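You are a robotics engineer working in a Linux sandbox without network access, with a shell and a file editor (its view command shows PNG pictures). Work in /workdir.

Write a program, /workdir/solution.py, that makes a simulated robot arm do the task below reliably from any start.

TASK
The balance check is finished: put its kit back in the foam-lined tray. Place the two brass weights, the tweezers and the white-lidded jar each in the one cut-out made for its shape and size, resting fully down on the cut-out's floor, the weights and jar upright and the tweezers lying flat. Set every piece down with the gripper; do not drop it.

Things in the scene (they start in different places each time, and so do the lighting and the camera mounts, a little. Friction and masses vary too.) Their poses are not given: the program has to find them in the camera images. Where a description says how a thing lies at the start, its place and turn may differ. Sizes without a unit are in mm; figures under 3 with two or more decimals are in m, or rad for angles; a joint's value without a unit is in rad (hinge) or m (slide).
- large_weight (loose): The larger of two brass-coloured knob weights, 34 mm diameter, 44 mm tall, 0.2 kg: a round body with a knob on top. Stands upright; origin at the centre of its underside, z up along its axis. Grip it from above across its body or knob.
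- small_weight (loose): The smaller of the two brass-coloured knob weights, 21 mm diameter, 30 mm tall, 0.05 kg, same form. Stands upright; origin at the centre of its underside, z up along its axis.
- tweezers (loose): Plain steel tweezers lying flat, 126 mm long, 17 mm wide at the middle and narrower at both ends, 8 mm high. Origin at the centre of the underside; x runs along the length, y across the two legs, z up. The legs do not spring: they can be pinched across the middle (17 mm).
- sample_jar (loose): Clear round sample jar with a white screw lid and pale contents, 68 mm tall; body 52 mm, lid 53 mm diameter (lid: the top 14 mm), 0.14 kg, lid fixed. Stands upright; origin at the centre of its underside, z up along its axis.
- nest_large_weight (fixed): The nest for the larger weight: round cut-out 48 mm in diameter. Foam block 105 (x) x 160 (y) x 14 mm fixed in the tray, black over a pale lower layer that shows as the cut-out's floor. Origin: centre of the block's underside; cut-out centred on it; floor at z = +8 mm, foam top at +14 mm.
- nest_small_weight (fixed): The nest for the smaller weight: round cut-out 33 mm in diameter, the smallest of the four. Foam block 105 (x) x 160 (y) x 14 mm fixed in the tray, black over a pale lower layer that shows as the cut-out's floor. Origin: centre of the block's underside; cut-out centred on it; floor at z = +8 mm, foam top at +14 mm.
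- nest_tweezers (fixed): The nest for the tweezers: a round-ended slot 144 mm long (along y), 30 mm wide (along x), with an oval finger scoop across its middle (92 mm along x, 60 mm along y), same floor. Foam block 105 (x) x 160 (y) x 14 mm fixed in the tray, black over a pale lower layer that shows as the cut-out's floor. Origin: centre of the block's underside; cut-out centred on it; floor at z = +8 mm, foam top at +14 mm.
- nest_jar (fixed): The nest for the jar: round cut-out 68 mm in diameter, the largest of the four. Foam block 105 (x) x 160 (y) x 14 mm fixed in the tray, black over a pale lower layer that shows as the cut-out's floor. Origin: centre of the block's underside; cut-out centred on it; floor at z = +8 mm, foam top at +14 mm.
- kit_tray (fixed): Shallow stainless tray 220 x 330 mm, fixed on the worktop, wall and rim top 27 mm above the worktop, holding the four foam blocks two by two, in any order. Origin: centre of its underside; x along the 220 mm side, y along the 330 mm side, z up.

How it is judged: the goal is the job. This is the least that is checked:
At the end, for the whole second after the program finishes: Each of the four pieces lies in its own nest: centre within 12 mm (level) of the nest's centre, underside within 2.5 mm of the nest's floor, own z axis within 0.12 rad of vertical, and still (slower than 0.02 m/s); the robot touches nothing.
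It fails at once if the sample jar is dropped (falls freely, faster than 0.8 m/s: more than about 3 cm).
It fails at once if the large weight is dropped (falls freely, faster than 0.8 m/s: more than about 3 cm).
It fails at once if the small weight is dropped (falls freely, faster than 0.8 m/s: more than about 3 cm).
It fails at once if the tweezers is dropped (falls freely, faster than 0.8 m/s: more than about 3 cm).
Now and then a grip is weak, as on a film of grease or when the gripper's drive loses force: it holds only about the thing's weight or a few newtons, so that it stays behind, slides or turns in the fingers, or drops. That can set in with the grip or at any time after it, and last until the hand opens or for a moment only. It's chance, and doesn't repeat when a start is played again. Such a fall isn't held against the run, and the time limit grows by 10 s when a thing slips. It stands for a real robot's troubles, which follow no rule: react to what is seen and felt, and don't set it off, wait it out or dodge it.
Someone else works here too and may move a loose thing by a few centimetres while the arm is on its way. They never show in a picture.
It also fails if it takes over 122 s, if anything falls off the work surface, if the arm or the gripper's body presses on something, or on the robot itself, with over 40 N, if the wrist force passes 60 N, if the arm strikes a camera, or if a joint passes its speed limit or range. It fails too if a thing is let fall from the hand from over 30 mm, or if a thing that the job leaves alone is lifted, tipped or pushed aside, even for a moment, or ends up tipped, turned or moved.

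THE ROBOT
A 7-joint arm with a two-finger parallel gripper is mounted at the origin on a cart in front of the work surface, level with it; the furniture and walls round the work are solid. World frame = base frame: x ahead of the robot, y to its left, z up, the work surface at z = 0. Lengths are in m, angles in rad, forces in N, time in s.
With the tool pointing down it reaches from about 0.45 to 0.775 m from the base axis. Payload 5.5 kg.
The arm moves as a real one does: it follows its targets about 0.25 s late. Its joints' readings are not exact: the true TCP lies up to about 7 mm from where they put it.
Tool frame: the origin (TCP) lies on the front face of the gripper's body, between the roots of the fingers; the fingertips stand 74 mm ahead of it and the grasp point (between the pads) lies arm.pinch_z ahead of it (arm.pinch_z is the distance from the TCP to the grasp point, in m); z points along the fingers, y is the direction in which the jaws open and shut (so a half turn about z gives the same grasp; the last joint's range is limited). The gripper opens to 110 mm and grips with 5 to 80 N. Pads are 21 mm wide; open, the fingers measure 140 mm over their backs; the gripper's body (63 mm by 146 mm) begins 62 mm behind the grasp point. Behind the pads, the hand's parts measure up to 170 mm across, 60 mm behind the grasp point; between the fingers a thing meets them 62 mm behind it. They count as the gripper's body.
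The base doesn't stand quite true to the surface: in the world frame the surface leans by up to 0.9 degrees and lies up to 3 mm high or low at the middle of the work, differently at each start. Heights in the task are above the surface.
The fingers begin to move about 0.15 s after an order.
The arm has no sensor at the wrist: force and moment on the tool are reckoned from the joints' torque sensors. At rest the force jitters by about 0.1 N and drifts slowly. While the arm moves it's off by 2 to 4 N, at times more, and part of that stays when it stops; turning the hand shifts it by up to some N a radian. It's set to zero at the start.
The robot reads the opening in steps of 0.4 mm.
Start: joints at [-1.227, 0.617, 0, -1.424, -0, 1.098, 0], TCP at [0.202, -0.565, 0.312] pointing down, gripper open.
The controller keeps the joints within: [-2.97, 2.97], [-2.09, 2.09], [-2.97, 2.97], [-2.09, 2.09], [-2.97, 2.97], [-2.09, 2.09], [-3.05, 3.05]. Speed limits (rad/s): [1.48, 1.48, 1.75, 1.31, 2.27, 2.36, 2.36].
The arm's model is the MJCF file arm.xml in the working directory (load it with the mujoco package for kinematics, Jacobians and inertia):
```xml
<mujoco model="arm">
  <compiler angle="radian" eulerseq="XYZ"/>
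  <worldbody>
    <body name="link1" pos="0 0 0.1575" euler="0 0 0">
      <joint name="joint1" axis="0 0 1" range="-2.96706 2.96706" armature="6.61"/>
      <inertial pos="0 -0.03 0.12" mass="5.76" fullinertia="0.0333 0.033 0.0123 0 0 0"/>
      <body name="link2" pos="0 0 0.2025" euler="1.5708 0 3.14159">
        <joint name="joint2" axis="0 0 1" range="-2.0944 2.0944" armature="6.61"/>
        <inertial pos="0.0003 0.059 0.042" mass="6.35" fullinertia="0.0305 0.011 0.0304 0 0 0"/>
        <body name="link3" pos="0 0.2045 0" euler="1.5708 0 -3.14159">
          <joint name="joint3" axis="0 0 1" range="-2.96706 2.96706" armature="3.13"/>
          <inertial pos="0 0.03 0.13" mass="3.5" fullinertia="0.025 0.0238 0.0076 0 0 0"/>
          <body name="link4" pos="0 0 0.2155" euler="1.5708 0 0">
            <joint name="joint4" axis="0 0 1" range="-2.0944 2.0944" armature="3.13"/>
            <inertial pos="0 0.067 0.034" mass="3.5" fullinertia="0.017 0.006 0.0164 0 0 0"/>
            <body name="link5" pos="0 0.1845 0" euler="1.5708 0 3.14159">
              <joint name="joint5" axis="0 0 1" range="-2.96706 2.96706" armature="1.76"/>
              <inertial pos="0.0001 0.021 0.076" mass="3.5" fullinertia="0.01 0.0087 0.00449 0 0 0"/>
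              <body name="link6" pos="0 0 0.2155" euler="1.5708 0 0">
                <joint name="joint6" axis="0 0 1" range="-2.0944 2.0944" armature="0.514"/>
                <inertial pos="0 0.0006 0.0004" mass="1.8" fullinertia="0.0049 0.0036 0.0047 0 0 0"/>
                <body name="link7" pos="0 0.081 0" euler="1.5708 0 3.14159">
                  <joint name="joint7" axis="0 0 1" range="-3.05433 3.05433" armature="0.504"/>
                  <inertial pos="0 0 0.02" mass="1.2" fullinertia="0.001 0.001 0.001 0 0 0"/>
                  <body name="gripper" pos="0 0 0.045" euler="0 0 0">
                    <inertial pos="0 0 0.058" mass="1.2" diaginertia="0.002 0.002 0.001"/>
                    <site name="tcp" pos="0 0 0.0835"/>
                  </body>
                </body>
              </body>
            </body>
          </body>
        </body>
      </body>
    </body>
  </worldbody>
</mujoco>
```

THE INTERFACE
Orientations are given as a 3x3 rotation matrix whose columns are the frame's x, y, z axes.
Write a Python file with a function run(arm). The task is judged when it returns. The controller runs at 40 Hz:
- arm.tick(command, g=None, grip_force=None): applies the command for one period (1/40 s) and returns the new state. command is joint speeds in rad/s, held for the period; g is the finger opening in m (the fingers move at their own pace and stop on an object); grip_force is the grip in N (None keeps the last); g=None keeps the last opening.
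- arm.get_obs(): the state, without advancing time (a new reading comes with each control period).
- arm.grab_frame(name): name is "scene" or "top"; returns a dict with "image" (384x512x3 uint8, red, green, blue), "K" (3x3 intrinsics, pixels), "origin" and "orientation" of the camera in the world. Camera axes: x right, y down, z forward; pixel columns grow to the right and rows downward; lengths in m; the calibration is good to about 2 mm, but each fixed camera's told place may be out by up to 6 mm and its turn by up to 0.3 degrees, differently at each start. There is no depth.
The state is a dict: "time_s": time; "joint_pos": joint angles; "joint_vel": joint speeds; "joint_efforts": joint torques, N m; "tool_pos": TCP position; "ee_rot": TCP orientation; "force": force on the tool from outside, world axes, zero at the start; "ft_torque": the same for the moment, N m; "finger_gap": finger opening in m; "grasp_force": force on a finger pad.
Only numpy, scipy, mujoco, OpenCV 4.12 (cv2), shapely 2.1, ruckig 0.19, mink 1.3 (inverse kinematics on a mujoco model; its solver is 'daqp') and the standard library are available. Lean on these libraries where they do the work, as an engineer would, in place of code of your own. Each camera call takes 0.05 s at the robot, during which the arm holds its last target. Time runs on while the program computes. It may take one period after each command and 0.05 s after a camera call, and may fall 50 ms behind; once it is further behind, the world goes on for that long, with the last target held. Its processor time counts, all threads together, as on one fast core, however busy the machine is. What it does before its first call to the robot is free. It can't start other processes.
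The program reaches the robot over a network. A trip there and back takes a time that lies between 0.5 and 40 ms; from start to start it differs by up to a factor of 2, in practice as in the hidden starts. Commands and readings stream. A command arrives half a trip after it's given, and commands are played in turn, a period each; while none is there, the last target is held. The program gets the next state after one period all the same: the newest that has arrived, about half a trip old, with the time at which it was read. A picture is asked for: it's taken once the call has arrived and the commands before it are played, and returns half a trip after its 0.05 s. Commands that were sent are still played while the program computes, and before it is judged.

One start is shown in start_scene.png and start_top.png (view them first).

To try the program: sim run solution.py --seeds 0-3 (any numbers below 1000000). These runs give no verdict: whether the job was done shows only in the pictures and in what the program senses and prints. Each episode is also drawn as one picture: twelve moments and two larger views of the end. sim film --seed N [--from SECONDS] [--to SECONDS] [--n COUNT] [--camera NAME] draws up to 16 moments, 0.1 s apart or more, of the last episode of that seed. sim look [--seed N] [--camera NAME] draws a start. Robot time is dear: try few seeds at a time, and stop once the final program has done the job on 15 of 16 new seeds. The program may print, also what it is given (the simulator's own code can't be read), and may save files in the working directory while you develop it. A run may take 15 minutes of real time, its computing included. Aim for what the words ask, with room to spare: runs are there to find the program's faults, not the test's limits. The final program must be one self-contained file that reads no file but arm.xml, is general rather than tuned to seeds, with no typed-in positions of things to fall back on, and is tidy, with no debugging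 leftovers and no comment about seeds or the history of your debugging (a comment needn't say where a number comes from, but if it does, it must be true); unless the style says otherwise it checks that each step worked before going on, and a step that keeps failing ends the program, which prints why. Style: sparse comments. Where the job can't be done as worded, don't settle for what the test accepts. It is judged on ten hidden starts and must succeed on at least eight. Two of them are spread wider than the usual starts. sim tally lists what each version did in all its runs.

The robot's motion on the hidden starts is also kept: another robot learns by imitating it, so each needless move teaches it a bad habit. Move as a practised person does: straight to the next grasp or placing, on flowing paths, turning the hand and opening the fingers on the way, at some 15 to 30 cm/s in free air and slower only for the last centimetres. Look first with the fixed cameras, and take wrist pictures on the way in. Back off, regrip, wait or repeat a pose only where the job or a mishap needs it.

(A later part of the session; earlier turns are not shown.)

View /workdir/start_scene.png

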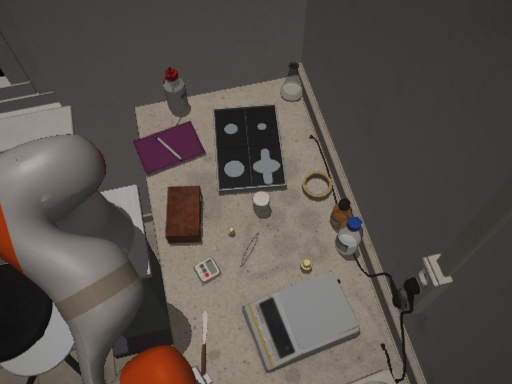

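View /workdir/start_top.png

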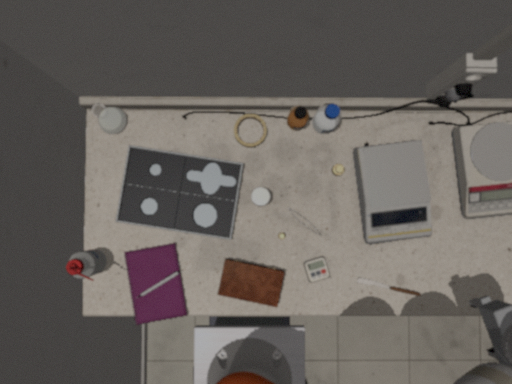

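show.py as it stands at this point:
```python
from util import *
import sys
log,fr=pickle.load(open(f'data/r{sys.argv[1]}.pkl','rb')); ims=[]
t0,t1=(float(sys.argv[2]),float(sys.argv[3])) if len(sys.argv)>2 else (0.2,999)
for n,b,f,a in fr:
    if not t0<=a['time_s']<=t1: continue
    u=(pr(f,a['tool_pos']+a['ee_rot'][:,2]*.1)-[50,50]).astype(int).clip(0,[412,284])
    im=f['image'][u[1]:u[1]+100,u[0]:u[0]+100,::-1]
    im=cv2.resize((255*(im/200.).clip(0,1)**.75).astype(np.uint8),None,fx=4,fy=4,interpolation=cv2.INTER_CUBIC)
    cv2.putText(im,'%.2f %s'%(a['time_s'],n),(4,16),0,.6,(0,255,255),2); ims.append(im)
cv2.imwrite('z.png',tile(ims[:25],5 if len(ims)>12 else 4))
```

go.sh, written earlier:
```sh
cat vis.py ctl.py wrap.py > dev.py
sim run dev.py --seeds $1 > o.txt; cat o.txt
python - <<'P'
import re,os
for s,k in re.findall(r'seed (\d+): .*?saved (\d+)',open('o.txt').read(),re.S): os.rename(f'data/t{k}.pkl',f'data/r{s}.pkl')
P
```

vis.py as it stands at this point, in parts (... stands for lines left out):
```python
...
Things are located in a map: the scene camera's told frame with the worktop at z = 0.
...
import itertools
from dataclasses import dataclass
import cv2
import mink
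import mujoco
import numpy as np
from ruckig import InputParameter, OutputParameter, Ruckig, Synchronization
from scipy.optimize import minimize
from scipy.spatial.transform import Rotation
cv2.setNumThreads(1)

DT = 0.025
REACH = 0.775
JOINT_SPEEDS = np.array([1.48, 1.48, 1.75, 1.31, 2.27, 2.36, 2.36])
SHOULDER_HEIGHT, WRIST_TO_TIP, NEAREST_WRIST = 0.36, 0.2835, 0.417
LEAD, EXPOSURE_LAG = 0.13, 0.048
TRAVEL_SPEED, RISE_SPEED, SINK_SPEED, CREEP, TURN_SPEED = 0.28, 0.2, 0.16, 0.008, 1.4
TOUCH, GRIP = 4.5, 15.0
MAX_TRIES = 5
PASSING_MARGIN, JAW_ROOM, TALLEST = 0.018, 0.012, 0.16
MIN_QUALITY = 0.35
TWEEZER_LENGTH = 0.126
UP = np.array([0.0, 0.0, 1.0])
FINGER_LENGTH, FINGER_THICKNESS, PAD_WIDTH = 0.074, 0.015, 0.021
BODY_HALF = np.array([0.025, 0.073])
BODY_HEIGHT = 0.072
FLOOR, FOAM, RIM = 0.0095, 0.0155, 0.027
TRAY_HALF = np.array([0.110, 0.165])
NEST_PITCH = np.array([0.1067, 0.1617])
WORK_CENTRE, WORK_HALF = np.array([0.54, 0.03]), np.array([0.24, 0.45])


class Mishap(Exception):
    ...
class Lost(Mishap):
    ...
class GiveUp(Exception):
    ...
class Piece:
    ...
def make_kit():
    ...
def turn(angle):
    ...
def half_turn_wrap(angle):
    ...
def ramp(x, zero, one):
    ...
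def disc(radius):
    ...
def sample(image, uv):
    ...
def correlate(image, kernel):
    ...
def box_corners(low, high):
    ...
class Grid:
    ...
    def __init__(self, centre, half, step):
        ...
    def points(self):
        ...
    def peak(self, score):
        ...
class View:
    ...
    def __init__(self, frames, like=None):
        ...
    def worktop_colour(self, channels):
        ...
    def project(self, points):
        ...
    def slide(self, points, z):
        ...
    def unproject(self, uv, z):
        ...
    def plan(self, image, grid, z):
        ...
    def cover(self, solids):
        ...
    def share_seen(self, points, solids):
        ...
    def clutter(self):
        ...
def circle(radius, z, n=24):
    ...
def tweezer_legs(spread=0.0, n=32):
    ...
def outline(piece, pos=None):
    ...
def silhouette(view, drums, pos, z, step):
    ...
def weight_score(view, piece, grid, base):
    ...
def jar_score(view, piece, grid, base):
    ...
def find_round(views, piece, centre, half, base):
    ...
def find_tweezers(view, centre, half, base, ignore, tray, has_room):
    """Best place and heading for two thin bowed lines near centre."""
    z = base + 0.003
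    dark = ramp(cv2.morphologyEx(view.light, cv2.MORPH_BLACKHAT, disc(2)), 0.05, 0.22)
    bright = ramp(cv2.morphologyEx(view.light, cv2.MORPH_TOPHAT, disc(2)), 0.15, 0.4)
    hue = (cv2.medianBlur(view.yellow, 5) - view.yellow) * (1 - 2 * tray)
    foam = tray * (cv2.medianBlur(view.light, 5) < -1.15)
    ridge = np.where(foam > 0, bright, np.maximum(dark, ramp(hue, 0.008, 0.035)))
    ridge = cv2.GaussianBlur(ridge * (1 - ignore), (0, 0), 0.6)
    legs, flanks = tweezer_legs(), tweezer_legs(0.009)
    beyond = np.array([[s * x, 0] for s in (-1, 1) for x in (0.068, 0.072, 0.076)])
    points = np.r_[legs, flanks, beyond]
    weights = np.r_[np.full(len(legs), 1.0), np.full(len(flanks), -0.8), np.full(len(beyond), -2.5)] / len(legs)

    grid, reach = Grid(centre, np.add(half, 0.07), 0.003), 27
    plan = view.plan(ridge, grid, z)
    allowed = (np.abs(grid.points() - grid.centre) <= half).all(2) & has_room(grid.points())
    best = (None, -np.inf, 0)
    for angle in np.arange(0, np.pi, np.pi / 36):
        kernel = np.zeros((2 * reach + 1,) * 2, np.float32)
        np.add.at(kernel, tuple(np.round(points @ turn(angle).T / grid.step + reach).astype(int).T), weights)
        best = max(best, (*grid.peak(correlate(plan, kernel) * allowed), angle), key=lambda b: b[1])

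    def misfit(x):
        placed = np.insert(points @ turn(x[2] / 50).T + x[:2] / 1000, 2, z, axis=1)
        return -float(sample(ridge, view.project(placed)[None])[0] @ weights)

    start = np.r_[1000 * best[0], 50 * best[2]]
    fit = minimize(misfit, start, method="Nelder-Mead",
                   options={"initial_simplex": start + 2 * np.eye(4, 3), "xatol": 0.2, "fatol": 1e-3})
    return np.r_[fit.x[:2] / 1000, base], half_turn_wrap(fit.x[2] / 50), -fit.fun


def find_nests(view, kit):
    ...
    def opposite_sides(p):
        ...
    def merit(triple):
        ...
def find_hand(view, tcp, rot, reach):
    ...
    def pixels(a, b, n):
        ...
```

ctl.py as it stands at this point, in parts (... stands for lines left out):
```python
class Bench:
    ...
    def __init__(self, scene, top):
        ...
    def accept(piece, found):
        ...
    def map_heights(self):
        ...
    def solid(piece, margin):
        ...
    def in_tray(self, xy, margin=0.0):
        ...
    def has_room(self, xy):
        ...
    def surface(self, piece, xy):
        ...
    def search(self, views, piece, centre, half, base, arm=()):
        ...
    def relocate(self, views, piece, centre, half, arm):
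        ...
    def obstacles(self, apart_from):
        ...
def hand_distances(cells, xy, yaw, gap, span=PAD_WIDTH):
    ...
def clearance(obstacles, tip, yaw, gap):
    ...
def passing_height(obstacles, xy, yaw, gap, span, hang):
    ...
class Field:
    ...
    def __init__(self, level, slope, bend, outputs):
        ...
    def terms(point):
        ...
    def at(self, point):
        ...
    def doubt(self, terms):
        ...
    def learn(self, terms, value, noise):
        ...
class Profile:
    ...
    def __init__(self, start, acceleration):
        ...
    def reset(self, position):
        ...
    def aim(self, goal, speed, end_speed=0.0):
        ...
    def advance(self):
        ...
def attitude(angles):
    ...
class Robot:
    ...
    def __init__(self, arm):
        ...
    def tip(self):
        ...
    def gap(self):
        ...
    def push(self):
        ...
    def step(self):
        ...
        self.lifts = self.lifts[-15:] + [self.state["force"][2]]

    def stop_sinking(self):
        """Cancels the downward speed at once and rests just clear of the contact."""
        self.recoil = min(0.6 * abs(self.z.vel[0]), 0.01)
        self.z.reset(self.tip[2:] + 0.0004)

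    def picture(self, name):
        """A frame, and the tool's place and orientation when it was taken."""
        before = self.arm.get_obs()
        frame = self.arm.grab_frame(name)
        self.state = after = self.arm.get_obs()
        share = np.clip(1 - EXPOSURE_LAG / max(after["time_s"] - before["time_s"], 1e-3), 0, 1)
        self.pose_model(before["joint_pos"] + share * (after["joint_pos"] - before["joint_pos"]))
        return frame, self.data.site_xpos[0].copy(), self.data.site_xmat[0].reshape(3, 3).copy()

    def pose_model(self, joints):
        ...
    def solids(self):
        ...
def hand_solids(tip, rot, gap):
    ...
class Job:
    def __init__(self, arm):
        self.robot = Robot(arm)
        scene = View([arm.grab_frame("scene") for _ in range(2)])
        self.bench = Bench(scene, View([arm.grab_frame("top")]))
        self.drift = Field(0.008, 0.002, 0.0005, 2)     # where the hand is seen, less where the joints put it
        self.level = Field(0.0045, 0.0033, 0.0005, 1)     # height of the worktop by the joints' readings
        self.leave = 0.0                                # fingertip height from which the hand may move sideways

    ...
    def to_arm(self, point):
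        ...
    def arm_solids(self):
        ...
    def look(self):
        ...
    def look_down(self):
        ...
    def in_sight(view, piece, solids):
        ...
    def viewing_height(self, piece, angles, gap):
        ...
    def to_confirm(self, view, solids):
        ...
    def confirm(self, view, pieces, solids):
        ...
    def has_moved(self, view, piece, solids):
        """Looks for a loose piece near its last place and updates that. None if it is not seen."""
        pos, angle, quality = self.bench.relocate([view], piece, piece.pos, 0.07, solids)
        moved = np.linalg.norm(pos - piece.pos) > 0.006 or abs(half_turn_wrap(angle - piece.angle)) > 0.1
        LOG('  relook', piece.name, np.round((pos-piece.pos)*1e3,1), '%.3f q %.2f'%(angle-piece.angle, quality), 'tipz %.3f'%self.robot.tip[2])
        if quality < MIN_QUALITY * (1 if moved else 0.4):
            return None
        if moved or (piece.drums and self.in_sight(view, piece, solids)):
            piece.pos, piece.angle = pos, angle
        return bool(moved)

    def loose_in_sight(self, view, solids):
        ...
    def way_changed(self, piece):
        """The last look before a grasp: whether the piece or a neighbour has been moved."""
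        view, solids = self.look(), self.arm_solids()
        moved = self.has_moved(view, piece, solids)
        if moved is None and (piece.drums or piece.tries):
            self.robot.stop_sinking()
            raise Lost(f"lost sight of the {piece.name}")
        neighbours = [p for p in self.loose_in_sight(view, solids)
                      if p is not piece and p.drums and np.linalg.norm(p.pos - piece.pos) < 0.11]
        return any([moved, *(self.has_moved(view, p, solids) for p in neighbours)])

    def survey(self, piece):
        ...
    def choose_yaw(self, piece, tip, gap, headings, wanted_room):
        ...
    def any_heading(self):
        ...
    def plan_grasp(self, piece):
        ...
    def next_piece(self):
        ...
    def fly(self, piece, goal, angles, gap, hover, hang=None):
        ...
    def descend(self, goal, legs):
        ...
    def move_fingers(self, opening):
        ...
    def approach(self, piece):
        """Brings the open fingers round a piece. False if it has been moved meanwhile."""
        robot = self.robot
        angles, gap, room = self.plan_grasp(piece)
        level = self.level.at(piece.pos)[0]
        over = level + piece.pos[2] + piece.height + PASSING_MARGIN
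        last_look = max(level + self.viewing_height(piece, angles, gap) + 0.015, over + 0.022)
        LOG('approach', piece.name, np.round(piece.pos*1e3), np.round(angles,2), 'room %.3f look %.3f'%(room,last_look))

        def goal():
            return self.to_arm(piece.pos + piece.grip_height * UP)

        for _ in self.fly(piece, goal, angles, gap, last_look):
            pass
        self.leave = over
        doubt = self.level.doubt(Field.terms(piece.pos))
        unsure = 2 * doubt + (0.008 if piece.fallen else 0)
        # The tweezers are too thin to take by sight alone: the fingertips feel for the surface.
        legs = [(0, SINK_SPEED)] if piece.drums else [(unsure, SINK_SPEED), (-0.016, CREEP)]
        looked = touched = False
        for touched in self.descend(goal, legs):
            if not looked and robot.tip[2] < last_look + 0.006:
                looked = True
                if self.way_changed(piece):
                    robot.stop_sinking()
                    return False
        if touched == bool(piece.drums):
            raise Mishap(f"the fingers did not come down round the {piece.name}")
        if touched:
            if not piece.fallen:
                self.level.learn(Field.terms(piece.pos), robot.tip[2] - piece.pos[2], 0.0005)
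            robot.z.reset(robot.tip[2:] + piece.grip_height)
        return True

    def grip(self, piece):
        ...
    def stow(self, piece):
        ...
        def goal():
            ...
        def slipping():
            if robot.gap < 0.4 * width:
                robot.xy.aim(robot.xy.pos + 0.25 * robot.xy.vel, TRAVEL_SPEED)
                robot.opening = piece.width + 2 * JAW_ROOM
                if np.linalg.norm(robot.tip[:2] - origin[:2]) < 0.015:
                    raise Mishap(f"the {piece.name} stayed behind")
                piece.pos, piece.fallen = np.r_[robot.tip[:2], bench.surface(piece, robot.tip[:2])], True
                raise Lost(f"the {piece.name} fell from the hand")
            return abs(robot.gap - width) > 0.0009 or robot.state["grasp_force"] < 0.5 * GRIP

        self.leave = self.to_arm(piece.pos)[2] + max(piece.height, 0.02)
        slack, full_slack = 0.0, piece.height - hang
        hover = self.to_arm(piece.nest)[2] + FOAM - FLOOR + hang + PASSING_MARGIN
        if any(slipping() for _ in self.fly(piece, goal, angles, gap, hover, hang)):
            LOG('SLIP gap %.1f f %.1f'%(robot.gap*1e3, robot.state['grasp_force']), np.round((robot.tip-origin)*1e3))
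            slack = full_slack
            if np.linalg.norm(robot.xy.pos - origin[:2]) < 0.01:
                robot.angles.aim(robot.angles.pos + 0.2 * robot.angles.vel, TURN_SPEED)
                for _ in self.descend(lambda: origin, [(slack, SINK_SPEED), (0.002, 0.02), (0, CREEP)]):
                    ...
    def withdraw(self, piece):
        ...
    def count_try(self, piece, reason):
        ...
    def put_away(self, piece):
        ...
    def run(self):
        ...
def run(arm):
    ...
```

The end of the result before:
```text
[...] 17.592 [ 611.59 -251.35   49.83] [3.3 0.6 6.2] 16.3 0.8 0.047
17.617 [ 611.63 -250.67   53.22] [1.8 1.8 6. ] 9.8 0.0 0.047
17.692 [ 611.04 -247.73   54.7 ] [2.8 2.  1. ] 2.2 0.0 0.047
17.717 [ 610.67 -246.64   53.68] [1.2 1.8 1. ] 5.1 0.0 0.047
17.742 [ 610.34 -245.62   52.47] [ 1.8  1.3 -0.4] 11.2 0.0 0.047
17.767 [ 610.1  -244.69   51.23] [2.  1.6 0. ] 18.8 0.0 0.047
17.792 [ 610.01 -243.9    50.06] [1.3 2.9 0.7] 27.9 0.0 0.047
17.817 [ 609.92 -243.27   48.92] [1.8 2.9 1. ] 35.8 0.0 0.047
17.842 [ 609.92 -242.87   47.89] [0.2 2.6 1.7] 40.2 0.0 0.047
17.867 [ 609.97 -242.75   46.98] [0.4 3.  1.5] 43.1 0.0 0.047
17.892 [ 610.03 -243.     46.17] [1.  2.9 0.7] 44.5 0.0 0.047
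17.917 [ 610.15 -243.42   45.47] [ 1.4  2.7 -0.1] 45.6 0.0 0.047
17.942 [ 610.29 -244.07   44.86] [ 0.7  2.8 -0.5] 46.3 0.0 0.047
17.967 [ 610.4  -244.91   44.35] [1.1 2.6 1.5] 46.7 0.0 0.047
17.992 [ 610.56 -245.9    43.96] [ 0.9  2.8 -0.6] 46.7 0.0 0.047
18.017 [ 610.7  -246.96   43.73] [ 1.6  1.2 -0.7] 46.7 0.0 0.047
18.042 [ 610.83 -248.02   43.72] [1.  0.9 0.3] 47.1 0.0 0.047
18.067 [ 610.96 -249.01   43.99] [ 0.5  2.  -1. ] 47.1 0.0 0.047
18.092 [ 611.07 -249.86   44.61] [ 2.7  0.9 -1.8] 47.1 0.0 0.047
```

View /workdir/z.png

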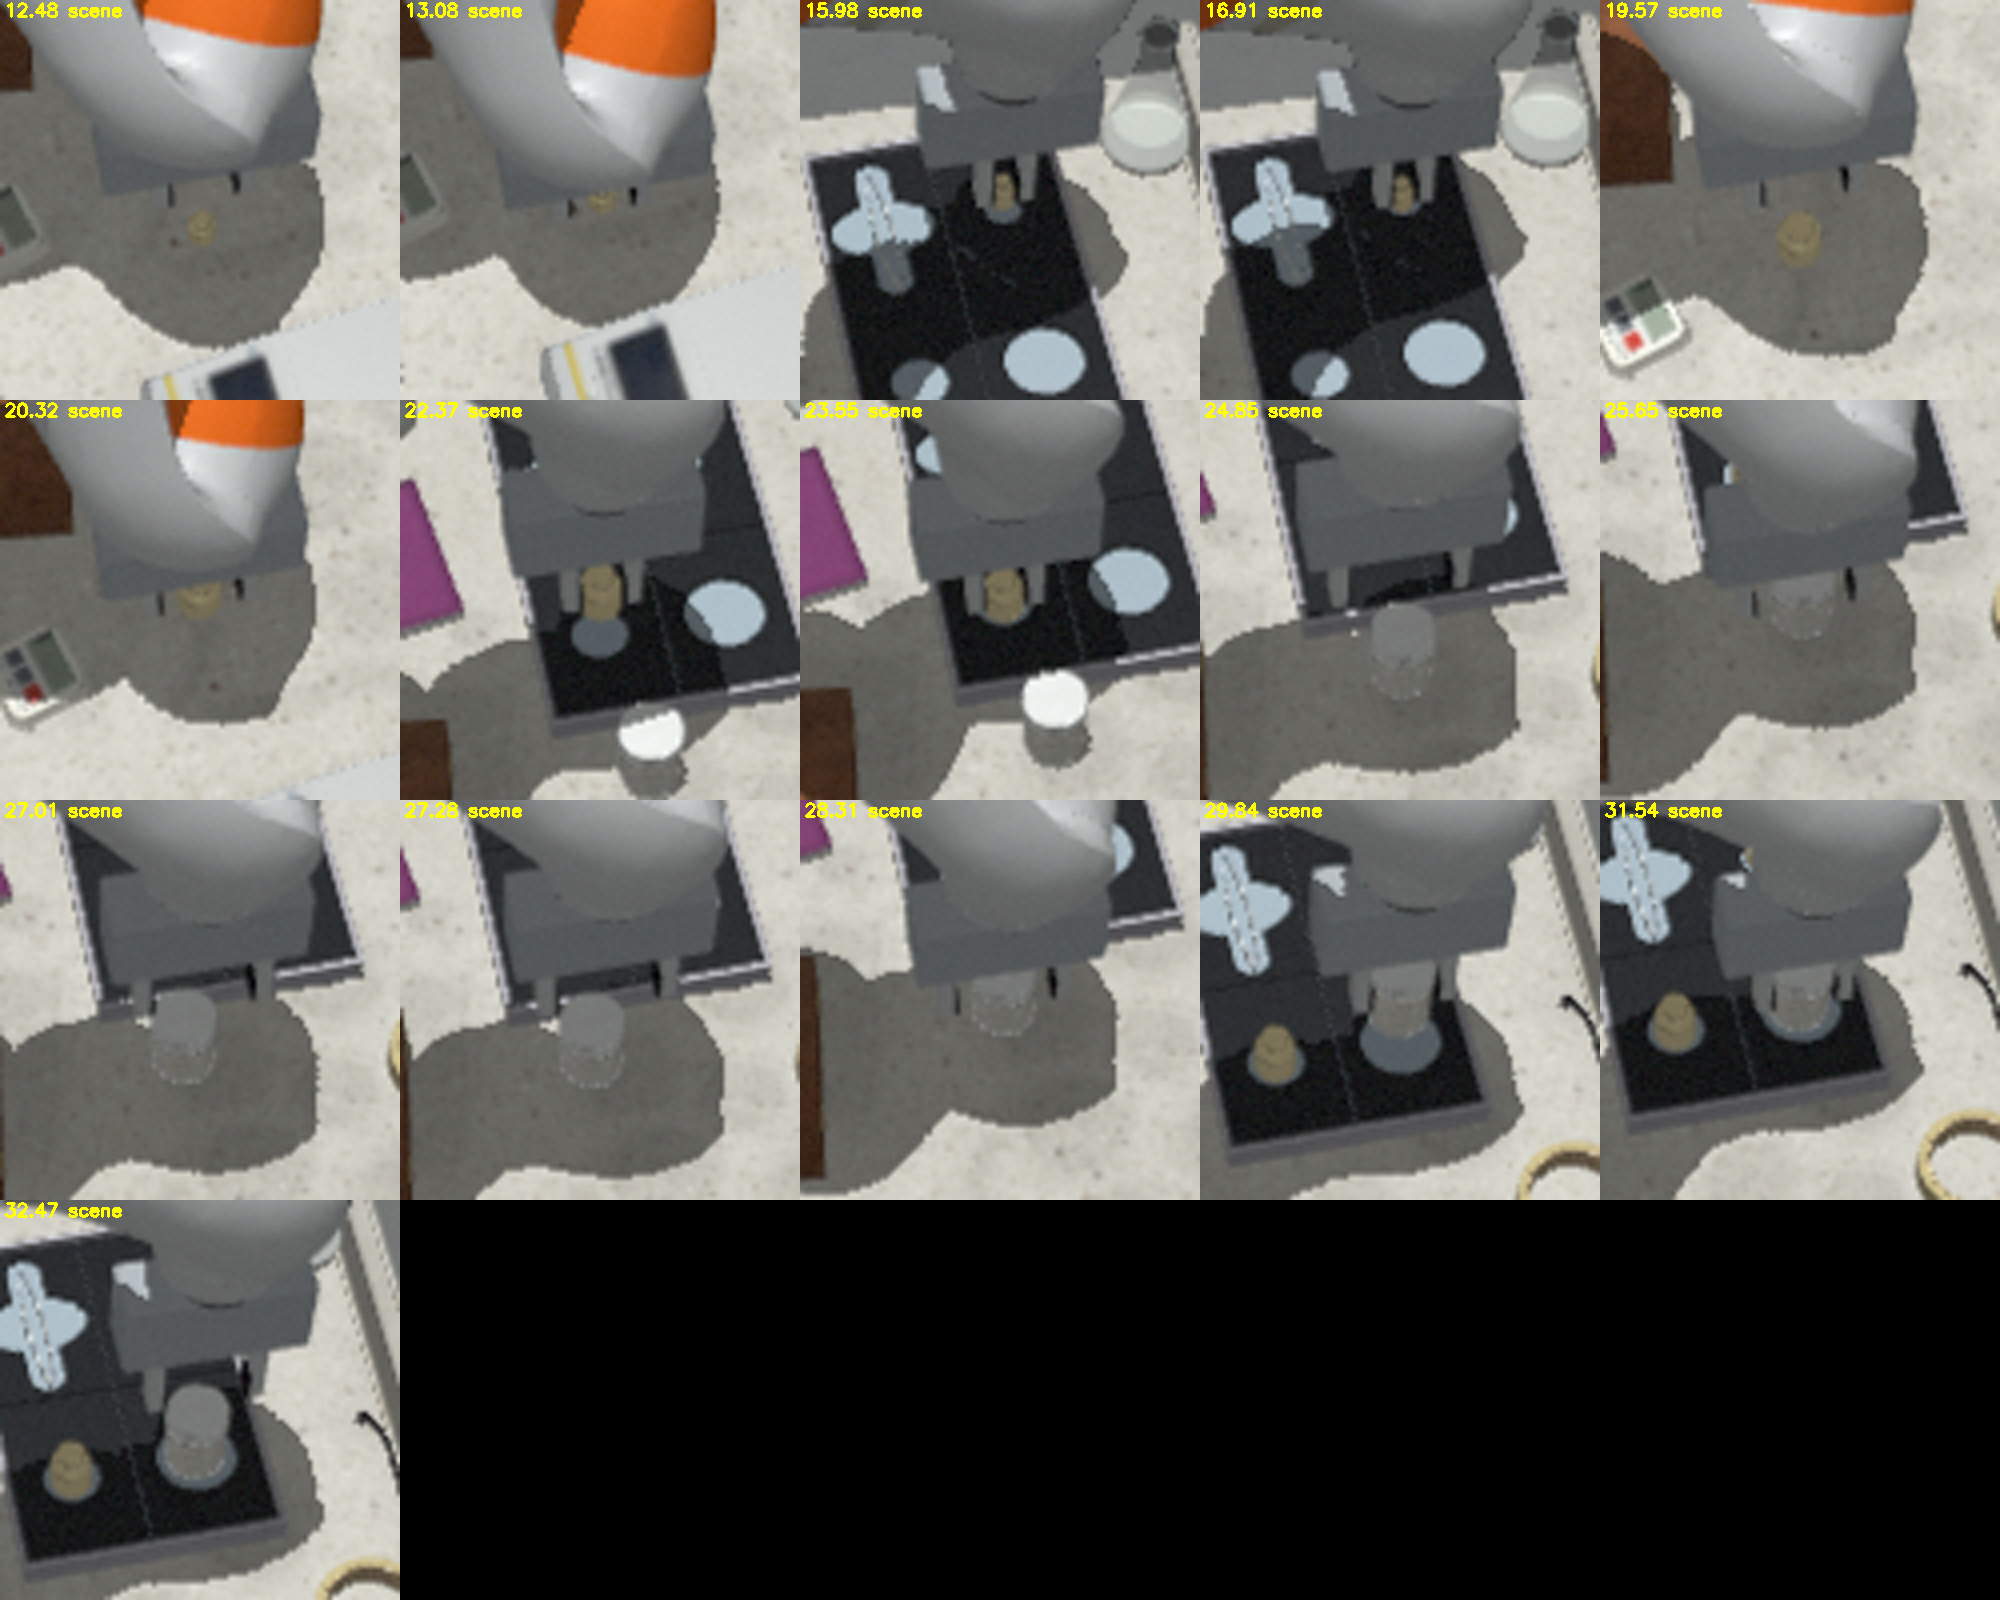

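```bash
cd /workdir; python - <<'E'
s=open('vis.py').read()
s=s.replace("0.0095, 0.0155","0.0115, 0.0175").replace("0.16, 0.008,","0.16, 0.009,")
s=s.replace("""    return np.r_[fit.x[:2] / 1000, base], half_turn_wrap(fit.x[2] / 50), -fit.fun""","""    seen = 1 - sample(ignore, pixels(fit.x)[:, :len(legs)]).mean()
    return np.r_[fit.x[:2] / 1000, base], half_turn_wrap(fit.x[2] / 50), -fit.fun / max(seen, 0.7)""")
s=s.replace("""    def misfit(x):
        placed = np.insert(points @ turn(x[2] / 50).T + x[:2] / 1000, 2, z, axis=1)
        return -float(sample(ridge, view.project(placed)[None])[0] @ weights)
""","""    def pixels(x):
        return view.project(np.insert(points @ turn(x[2] / 50).T + x[:2] / 1000, 2, z, axis=1))[None]

    def misfit(x):
        return -float(sample(ridge, pixels(x))[0] @ weights)
""")
open('vis.py','w').write(s)
s=open('ctl.py').read()
s=s.replace('''    def picture(self''','''    def halt(self):
        self.xy.reset(self.tip[:2])
        self.z.reset(self.tip[2:])
        self.angles.reset(self.angles.pos - LEAD * self.angles.vel)

    def picture(self''')
s=s.replace("""                robot.angles.aim(robot.angles.pos + 0.2 * robot.angles.vel, TURN_SPEED)
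                for _ in self.descend(lambda: origin, [(slack, SINK_SPEED), (0.002, 0.02), (0, CREEP)]):""","""                robot.halt()
                for _ in self.descend(lambda: origin, [(0.002, 0.025), (0, CREEP)]):""")
s=s.replace("< 0.5 * GRIP","< 0.7 * GRIP")
s=s.replace("""        return any([moved, *(self.has_moved(view, p, solids) for p in neighbours)])""","""        if moved or not any([self.has_moved(view, p, solids) for p in neighbours]):
            return bool(moved)
        tip = piece.pos + piece.grip_height * UP
        return clearance(self.bench.obstacles(piece), tip, self.robot.angles.goal[0], self.robot.opening) < 0.008""")
s=s.replace("MIN_QUALITY * (1 if moved else 0.4)","MIN_QUALITY * (0.85 if moved else 0.4)")
s=s.replace("Field(0.0045, 0.0033, 0.0005, 1)     # height of the worktop by the joints' readings\n","Field(0.0035, 0.0033, 0.0008, 1)   # height of the worktop by the joints' readings\n        self.level.mean[0] = 0.0025\n")
s=s.replace("unsure = 2 * doubt +","unsure = 1.7 * doubt +")
open('ctl.py','w').write(s)
E
python show.py 3 2 6; sed -i 's/cat o.txt$/grep -v -e "  hand" -e "relook.*\\[ *-\\?[01]\\.[0-9]* *-\\?[01]\\.[0-9]* .*q [01]\\.[5-90]" o.txt/' go.sh; bash go.sh 6-11
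```

View /workdir/z.png

```text
seed 6: ran (36.93 s, 0.47 s of it while the program computed)
  peaks (forces smoothed over 0.04 s; joint_speed as a share of its limit): {'wrist_N': 20.33, 'joint_speed': 0.75}
  printed:
    0.00 approach tweezers [614. -82.   0.] [0.73 0.   0.  ] room 0.010 look 0.126
    5.25   touch push 16.8 dz -0.3 v 0.009 tipz 4.2
    5.57   grip gap 17.0 f 15.0
    5.57 stow held [-0.6 -0.2  2. ] aside 0.3 yaw -0.05 room 0.025
    8.95   touch push 8.5 dz 0.8 v 0.009 tipz 17.9
    9.19 approach small weight [ 415. -115.   -0.] [0.08 0.   0.  ] room 0.020 look 0.074
    12.07   grip gap 19.5 f 15.0
    12.07 stow held [-1.3  0.7 10. ] aside 0.8 yaw -0.05 room 0.021
    15.72   touch push 11.4 dz -0.3 v 0.009 tipz 25.0
    15.87   check tweezers scene [-1.7  0.3] 0.009 q 0.50 True
    15.99 approach large weight [ 514. -149.    0.] [-0.05  0.    0.  ] room 1.000 look 0.088
    18.69   check small weight scene [-0.1  1.3] -1.522 q 0.76 True
    18.87   grip gap 32.6 f 15.0
    18.87 stow held [-0.3  0.1 11. ] aside 0.1 yaw -0.05 room 0.016
    19.22 SLIP gap 31.5 f 14.4 [-0.  0. 15.]
    19.24   touch push 7.6 dz 18.9 v 0.025 tipz 34.0
    19.6 s: the large weight slid in the fingers
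    19.55 approach large weight [ 515. -148.    0.] [-0.05  0.    0.  ] room 1.000 look 0.088
    21.22   grip gap 32.6 f 15.0
    21.22 stow held [-0.1  0.  11. ] aside 0.0 yaw -0.05 room 0.016
    25.60   touch push 8.0 dz 1.6 v 0.009 tipz 27.6
    25.86 approach jar [532.  24.   0.] [-0.05  0.    0.  ] room 0.064 look 0.112
    28.66   check large weight top [-0.2  1.4] -1.522 q 0.45 True
    28.78   grip gap 50.7 f 14.1
    28.78 stow held [-0. -0. 28.] aside -0.0 yaw -0.05 room 0.044
    32.24   touch push 11.5 dz 1.7 v 0.009 tipz 44.6
    33.28   check jar scene [1.  1.1] -1.522 q 1.08 True
    All four pieces are in their cut-outs.
    33.28 DONE
    TOP small weight [-1.6 -2. ] 0.21
    TOP large weight [-0.3  1.4] 0.44
    TOP jar [0.2 1.3] 0.87
    saved 3964478
seed 7: ran (39.45 s, 1.66 s of it while the program computed)
  peaks (forces smoothed over 0.04 s; joint_speed as a share of its limit): {'wrist_N': 42.76, 'joint_speed': 0.73}
  printed:
    0.00 approach tweezers [ 361. -221.    0.] [1. 0. 0.] room 0.025 look 0.141
    2.31   relook tweezers [0.3 0.4 0. ] -0.022 q 0.39 tipz 0.134
    4.78   touch push 29.6 dz -4.7 v 0.009 tipz -0.2
    5.09   grip gap 17.0 f 15.0
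    5.09 stow held [-2.2 -0.5  2. ] aside 1.6 yaw -0.11 room 0.020
    5.27 SLIP gap 17.0 f 7.0 [-0.  0.  1.]
    5.7 s: the tweezers slid in the fingers
    5.70 approach tweezers [ 361. -221.    0.] [1. 0. 0.] room 0.025 look 0.138
    6.68   relook tweezers [-61.8 -15.4   0. ] 1.282 q 0.34 tipz 0.129
    6.68 approach tweezers [ 299. -237.    0.] [ 2.28  0.03 -0.13] room -0.008 look 0.138
    8.07   relook tweezers [59.7 12.4  0. ] -1.284 q 0.42 tipz 0.140
    8.07 approach tweezers [ 359. -224.    0.] [1. 0. 0.] room 0.025 look 0.138
    9.45   relook tweezers [-60.5 -12.6   0. ] 1.271 q 0.32 tipz 0.140
    9.45 approach tweezers [ 298. -237.    0.] [ 2.27  0.03 -0.13] room -0.009 look 0.138
    10.84   relook tweezers [63.5 10.6  0. ] -1.272 q 0.41 tipz 0.140
    10.8 s: the tweezers does not stay put
    13.12 survey tweezers [ 359. -224.    0.] -0.58 q 0.71
    13.12 approach tweezers [ 359. -224.    0.] [0.99 0.   0.  ] room 0.025 look 0.138
    15.57   relook tweezers [-63.2 -17.7   0. ] 1.182 q 0.38 tipz 0.132
    15.57 approach tweezers [ 296. -242.    0.] [ 2.17  0.04 -0.13] room -0.013 look 0.138
    16.90   relook tweezers [63.3 16.8  0. ] -1.176 q 0.37 tipz 0.139
    16.90 approach tweezers [ 359. -225.    0.] [1. 0. 0.] room 0.026 look 0.138
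    18.21   relook tweezers [-60.  -12.2   0. ] 1.255 q 0.31 tipz 0.139
    18.21 approach tweezers [ 299. -237.    0.] [ 2.25  0.03 -0.13] room -0.008 look 0.138
    19.57   relook tweezers [61.8 11.7  0. ] -1.268 q 0.38 tipz 0.140
    19.6 s: the tweezers does not stay put
    21.83 survey tweezers [ 360. -225.    0.] -0.58 q 0.71
    21.83 approach tweezers [ 360. -225.    0.] [0.99 0.   0.  ] room 0.025 look 0.138
    24.30   relook tweezers [-62.9 -18.2   0. ] 1.150 q 0.35 tipz 0.130
    24.30 approach tweezers [ 297. -243.    0.] [ 2.14  0.04 -0.12] room -0.012 look 0.138
    25.61   relook tweezers [62.9 18.   0. ] -1.152 q 0.36 tipz 0.139
    25.61 approach tweezers [ 360. -225.    0.] [0.99 0.   0.  ] room 0.025 look 0.138
    26.89   relook tweezers [-61.5 -14.7   0. ] 1.241 q 0.31 tipz 0.140
    26.89 approach tweezers [ 298. -240.    0.] [ 2.23  0.03 -0.13] room -0.010 look 0.138
    28.25   relook tweezers [61.6 14.9  0. ] -1.244 q 0.38 tipz 0.139
    28.2 s: the tweezers does not stay put
    30.52 survey tweezers [ 359. -224.    0.] -0.58 q 0.71
    30.52 approach tweezers [ 359. -224.    0.] [0.99 0.   0.  ] room 0.025 look 0.138
    32.98   relook tweezers [-63.4 -17.9   0. ] 1.171 q 0.37 tipz 0.132
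    32.98 approach tweezers [ 296. -242.    0.] [ 2.16  0.04 -0.13] room -0.013 look 0.138
    34.30   relook tweezers [63.3 17.1  0. ] -1.162 q 0.37 tipz 0.140
    34.30 approach tweezers [ 359. -225.    0.] [1. 0. 0.] room 0.026 look 0.138
    35.61   relook tweezers [-60. -12.   0.] 1.266 q 0.31 tipz 0.139
    35.61 approach tweezers [ 299. -237.    0.] [ 2.27  0.03 -0.13] room -0.008 look 0.138
    36.98   relook tweezers [60.5 12.3  0. ] -1.281 q 0.41 tipz 0.140
    37.0 s: the tweezers does not stay put
    36.98 y
        raise Lost(f"the {piece.name} does not stay put")
    program.Lost: the tweezers does not stay put
    
    During handling of the above exception, another exception occurred:
    
    Traceback (most recent call last):
      File "/workdir/dev.py", line 1058, in run2
        job=Job(w); job.run(); LOG('DONE')
                    ~~~~~~~^^
      File "/workdir/dev.py", line 1022, in run
        self.put_away(piece)
        ~~~~~~~~~~~~~^^^^^^^
      File "/workdir/dev.py", line 1016, in put_away
        self.count_try(piece, mishap)
        ~~~~~~~~~~~~~~^^^^^^^^^^^^^^^
      File "/workdir/dev.py", line 1006, in count_try
        raise GiveUp(f"{reason}, {piece.tries} times running")
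    program.GiveUp: the tweezers does not stay put, 5 times running
    
    TOP small weight [-99. -99.] 0.00
    TOP large weight [-99. -99.] 0.00
    TOP jar [-1.  -4.6] 0.47
    saved 3399192
seed 8: ran (33.14 s, 0.43 s of it while the program computed)
  peaks (forces smoothed over 0.04 s; joint_speed as a share of its limit): {'wrist_N': 26.61, 'joint_speed': 0.56}; upsets: ['sample_jar was moved 16 mm at 2.5 s']
  printed:
    0.00 approach tweezers [ 527. -154.    0.] [0.11 0.   0.  ] room 0.006 look 0.126
    2.80   relook tweezers [0.  0.4 0. ] -0.005 q 0.46 tipz 0.122
    2.80   relook jar [ 8.3 11.9  0. ] 0.000 q 0.87 tipz 0.122
    4.76   touch push 21.5 dz -2.1 v 0.009 tipz 2.4
    5.06   grip gap 17.0 f 15.0
    5.06 stow held [-0.  -0.8  2. ] aside -0.8 yaw 0.11 room 0.023
    8.97   touch push 9.4 dz -1.8 v 0.009 tipz 14.2
    9.22 approach small weight [ 401. -265.   -0.] [0.11 0.   0.  ] room 0.040 look 0.073
    12.62   check tweezers scene [-0.5 -2.2] -0.001 q 0.55 True
    12.80   grip gap 19.9 f 15.0
    12.80 stow held [-0.2  0.1 10. ] aside 0.1 yaw -0.02 room 0.020
    17.00   touch push 6.4 dz 1.3 v 0.009 tipz 23.5
    17.26 approach large weight [555. -29.   0.] [-0.02  0.    0.  ] room 0.042 look 0.086
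    20.02   check small weight top [-0.3 -3.5] 1.456 q 0.30 True
    20.14   grip gap 32.9 f 15.0
    20.14 stow held [ 0.  0. 11.] aside 0.0 yaw -0.02 room 0.016
    22.49   touch push 7.3 dz 0.2 v 0.009 tipz 24.0
    22.75 approach jar [ 606. -151.    0.] [-0.15  0.    0.  ] room 0.041 look 0.120
    25.51   check large weight top [-0.5 -2.3] 1.456 q 0.29 True
    25.63   grip gap 50.7 f 15.0
    25.63 stow held [ 0.2 -0.1 28. ] aside -0.1 yaw -0.15 room 0.042
    28.87   touch push 7.4 dz 0.4 v 0.009 tipz 41.3
    29.92   check jar scene [-0.3  1.5] 1.456 q 1.02 True
    All four pieces are in their cut-outs.
    29.92 DONE
    TOP small weight [-0.4 -4. ] 0.29
    TOP large weight [-0.2 -1.8] 0.28
    TOP jar [ 2.7 -1.4] 0.75
    saved 3560695
seed 9: ran (33.42 s, 0.42 s of it while the program computed)
  peaks (forces smoothed over 0.04 s; joint_speed as a share of its limit): {'wrist_N': 31.73, 'joint_speed': 0.83}; upsets: ['sample_jar was moved 22 mm at 2.7 s']
  printed:
    0.00 approach tweezers [ 458. -120.    0.] [1.48 0.   0.  ] room 0.065 look 0.121
    2.77   no hand
    4.60   touch push 25.6 dz -1.9 v 0.009 tipz 2.6
    4.90   grip gap 16.7 f 15.0
    4.90 stow held [-7.8  6.6  2. ] aside 8.4 yaw 0.11 room 0.023
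    8.26   touch push 12.2 dz -3.2 v 0.009 tipz 12.8
    8.38   relook jar [-19.  -10.1   0. ] 0.000 q 0.95 tipz 0.013
    8.51 approach small weight [ 614. -236.   -0.] [-0.41  0.    0.  ] room 0.015 look 0.074
    11.67   grip gap 19.5 f 15.0
    11.67 stow held [ 0.6 -0.4 10. ] aside -0.1 yaw -0.41 room 0.023
    15.50   touch push 6.0 dz 1.5 v 0.009 tipz 22.2
    15.62   check tweezers scene [ 0.4 -2.4] 0.025 q 0.67 True
    15.75 approach large weight [ 477. -239.    0.] [-0.28  0.    0.  ] room 0.021 look 0.088
    18.76   check small weight scene [0.4 2.8] 1.460 q 0.80 True
    18.93   grip gap 32.9 f 15.0
    18.93 stow held [ 0.4  0.2 11. ] aside 0.3 yaw -0.28 room 0.014
    22.61   touch push 11.5 dz 2.7 v 0.009 tipz 23.1
    22.87 approach jar [499.   1.   0.] [-0.28  0.    0.  ] room 0.040 look 0.109
    25.57   check large weight top [0.8 1.4] 1.460 q 0.54 True
    25.70   grip gap 51.0 f 15.0
    25.70 stow held [ 0.1  0.  28. ] aside 0.1 yaw -0.28 room 0.037
    28.71   touch push 6.8 dz 1.8 v 0.009 tipz 38.8
    29.77   check jar scene [0.2 2. ] 1.460 q 1.10 True
    All four pieces are in their cut-outs.
    29.77 DONE
    TOP small weight [-1.1 -1.2] 0.24
    TOP large weight [0.5 1.6] 0.52
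    TOP jar [-0.  2.] 1.01
    saved 3741538
seed 10: ran (31.92 s, 0.47 s of it while the program computed)
  peaks (forces smoothed over 0.04 s; joint_speed as a share of its limit): {'wrist_N': 25.26, 'joint_speed': 0.84}
  printed:
    0.00 approach tweezers [ 438. -249.    0.] [0.86 0.   0.  ] room 0.010 look 0.141
    2.34   relook tweezers [ 1.4 -0.6  0. ] -0.011 q 0.32 tipz 0.135
    4.42   touch push 20.6 dz -1.2 v 0.009 tipz 3.3
    4.72   grip gap 17.0 f 15.0
    4.72 stow held [ 1.8 -4.9  2. ] aside -4.6 yaw -0.14 room 0.022
    9.22   touch push 6.4 dz 3.5 v 0.009 tipz 19.6
    9.47 approach small weight [ 501. -131.   -0.] [-0.14  0.    0.  ] room 0.070 look 0.074
    12.63   grip gap 19.9 f 15.0
    12.63 stow held [-0. -0. 10.] aside -0.0 yaw -0.14 room 0.020
    16.03   touch push 4.5 dz 0.0 v 0.009 tipz 27.4
    16.17   check tweezers scene [-2. -2.] 0.006 q 0.46 True
    16.29 approach large weight [434. -34.   0.] [0.77 0.   0.  ] room 0.017 look 0.113
    19.30   check small weight scene [-1.3 -2.6] -1.426 q 0.80 True
    19.48   grip gap 32.9 f 15.0
    19.48 stow held [-0.5  1.  11. ] aside 1.1 yaw 0.12 room 0.015
    22.62   touch push 18.1 dz -0.2 v 0.009 tipz 27.5
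    22.88 approach jar [569.   0.   0.] [-0.01  0.    0.  ] room 0.028 look 0.112
    25.19   check large weight top [-1.4 -6.8] -1.426 q 0.81 True
    25.32   grip gap 51.0 f 15.0
    25.32 stow held [-0.6  0.3 28. ] aside 0.3 yaw -0.01 room 0.043
    27.72   touch push 9.5 dz -0.2 v 0.009 tipz 44.4
    28.75   check jar scene [-0.4  0.3] -1.426 q 0.98 True
    All four pieces are in their cut-outs.
    28.75 DONE
    TOP small weight [-2.2 -6.8] 0.70
    TOP large weight [-2.  -6.9] 0.79
    TOP jar [-0.8 -0.5] 0.99
    saved 3645629
seed 11: ran (37.19 s, 0.36 s of it while the program computed)
  peaks (forces smoothed over 0.04 s; joint_speed as a share of its limit): {'wrist_N': 29.65, 'joint_speed': 0.76}
  printed:
    0.00 approach tweezers [512. -44.   0.] [-0.51  0.    0.  ] room 0.072 look 0.086
    3.08   relook tweezers [-0.2 -0.5  0. ] -0.004 q 0.49 tipz 0.081
    4.90   touch push 24.7 dz -4.4 v 0.009 tipz 0.1
    5.20   grip gap 16.7 f 15.0
    5.20 stow held [-0.5 -1.7  2. ] aside -1.8 yaw -0.19 room 0.023
    8.80   touch push 8.6 dz -2.4 v 0.009 tipz 11.8
    9.03 approach small weight [ 327. -313.   -0.] [-1.36  0.    0.  ] room 0.017 look 0.162
    12.03   no hand
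    13.29   no hand
    13.29   check tweezers scene [-2.6  0.5] 0.005 q 0.69 True
    13.47   grip gap 19.5 f 15.0
    13.47 stow held [ 0. -0. 10.] aside -0.0 yaw -0.32 room 0.012
    17.39   touch push 5.9 dz 0.6 v 0.009 tipz 21.3
    17.64 approach large weight [ 507. -265.    0.] [0.08 0.   0.  ] room 0.022 look 0.100
    20.76   check small weight top [-2.3 -5.3] -1.384 q 0.71 True
    20.88   grip gap 32.9 f 15.0
    20.88 stow held [-0.7  0.  11. ] aside 0.1 yaw 0.08 room 0.014
    25.06   touch push 9.3 dz -0.5 v 0.009 tipz 20.4
    25.31 approach jar [ 623. -173.    0.] [-1.23  0.    0.  ] room 0.019 look 0.174
    29.12   check large weight top [-1.3 -2.3] -1.384 q 0.79 True
    29.25   grip gap 51.0 f 15.1
    29.25 stow held [-0.1 -0.5 28. ] aside -0.3 yaw -0.45 room 0.046
    33.02   touch push 9.5 dz -1.3 v 0.009 tipz 37.5
    34.08   check jar scene [0.  0.8] -1.384 q 1.04 True
    All four pieces are in their cut-outs.
    34.08 DONE
    TOP small weight [-2.1 -5.1] 0.70
    TOP large weight [-1.5 -2.8] 0.79
    TOP jar [-0.8 -2. ] 1.07
    saved 3426483
seed 6 drawn, picture: /workdir/pics/film_32_6.png
seed 7 drawn, picture: /workdir/pics/film_32_7.png
seed 8 drawn, picture: /workdir/pics/film_32_8.png
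seed 9 drawn, picture: /workdir/pics/film_32_9.png
seed 10 drawn, picture: /workdir/pics/film_32_10.png
seed 11 drawn, picture: /workdir/pics/film_32_11.png
6 run
```

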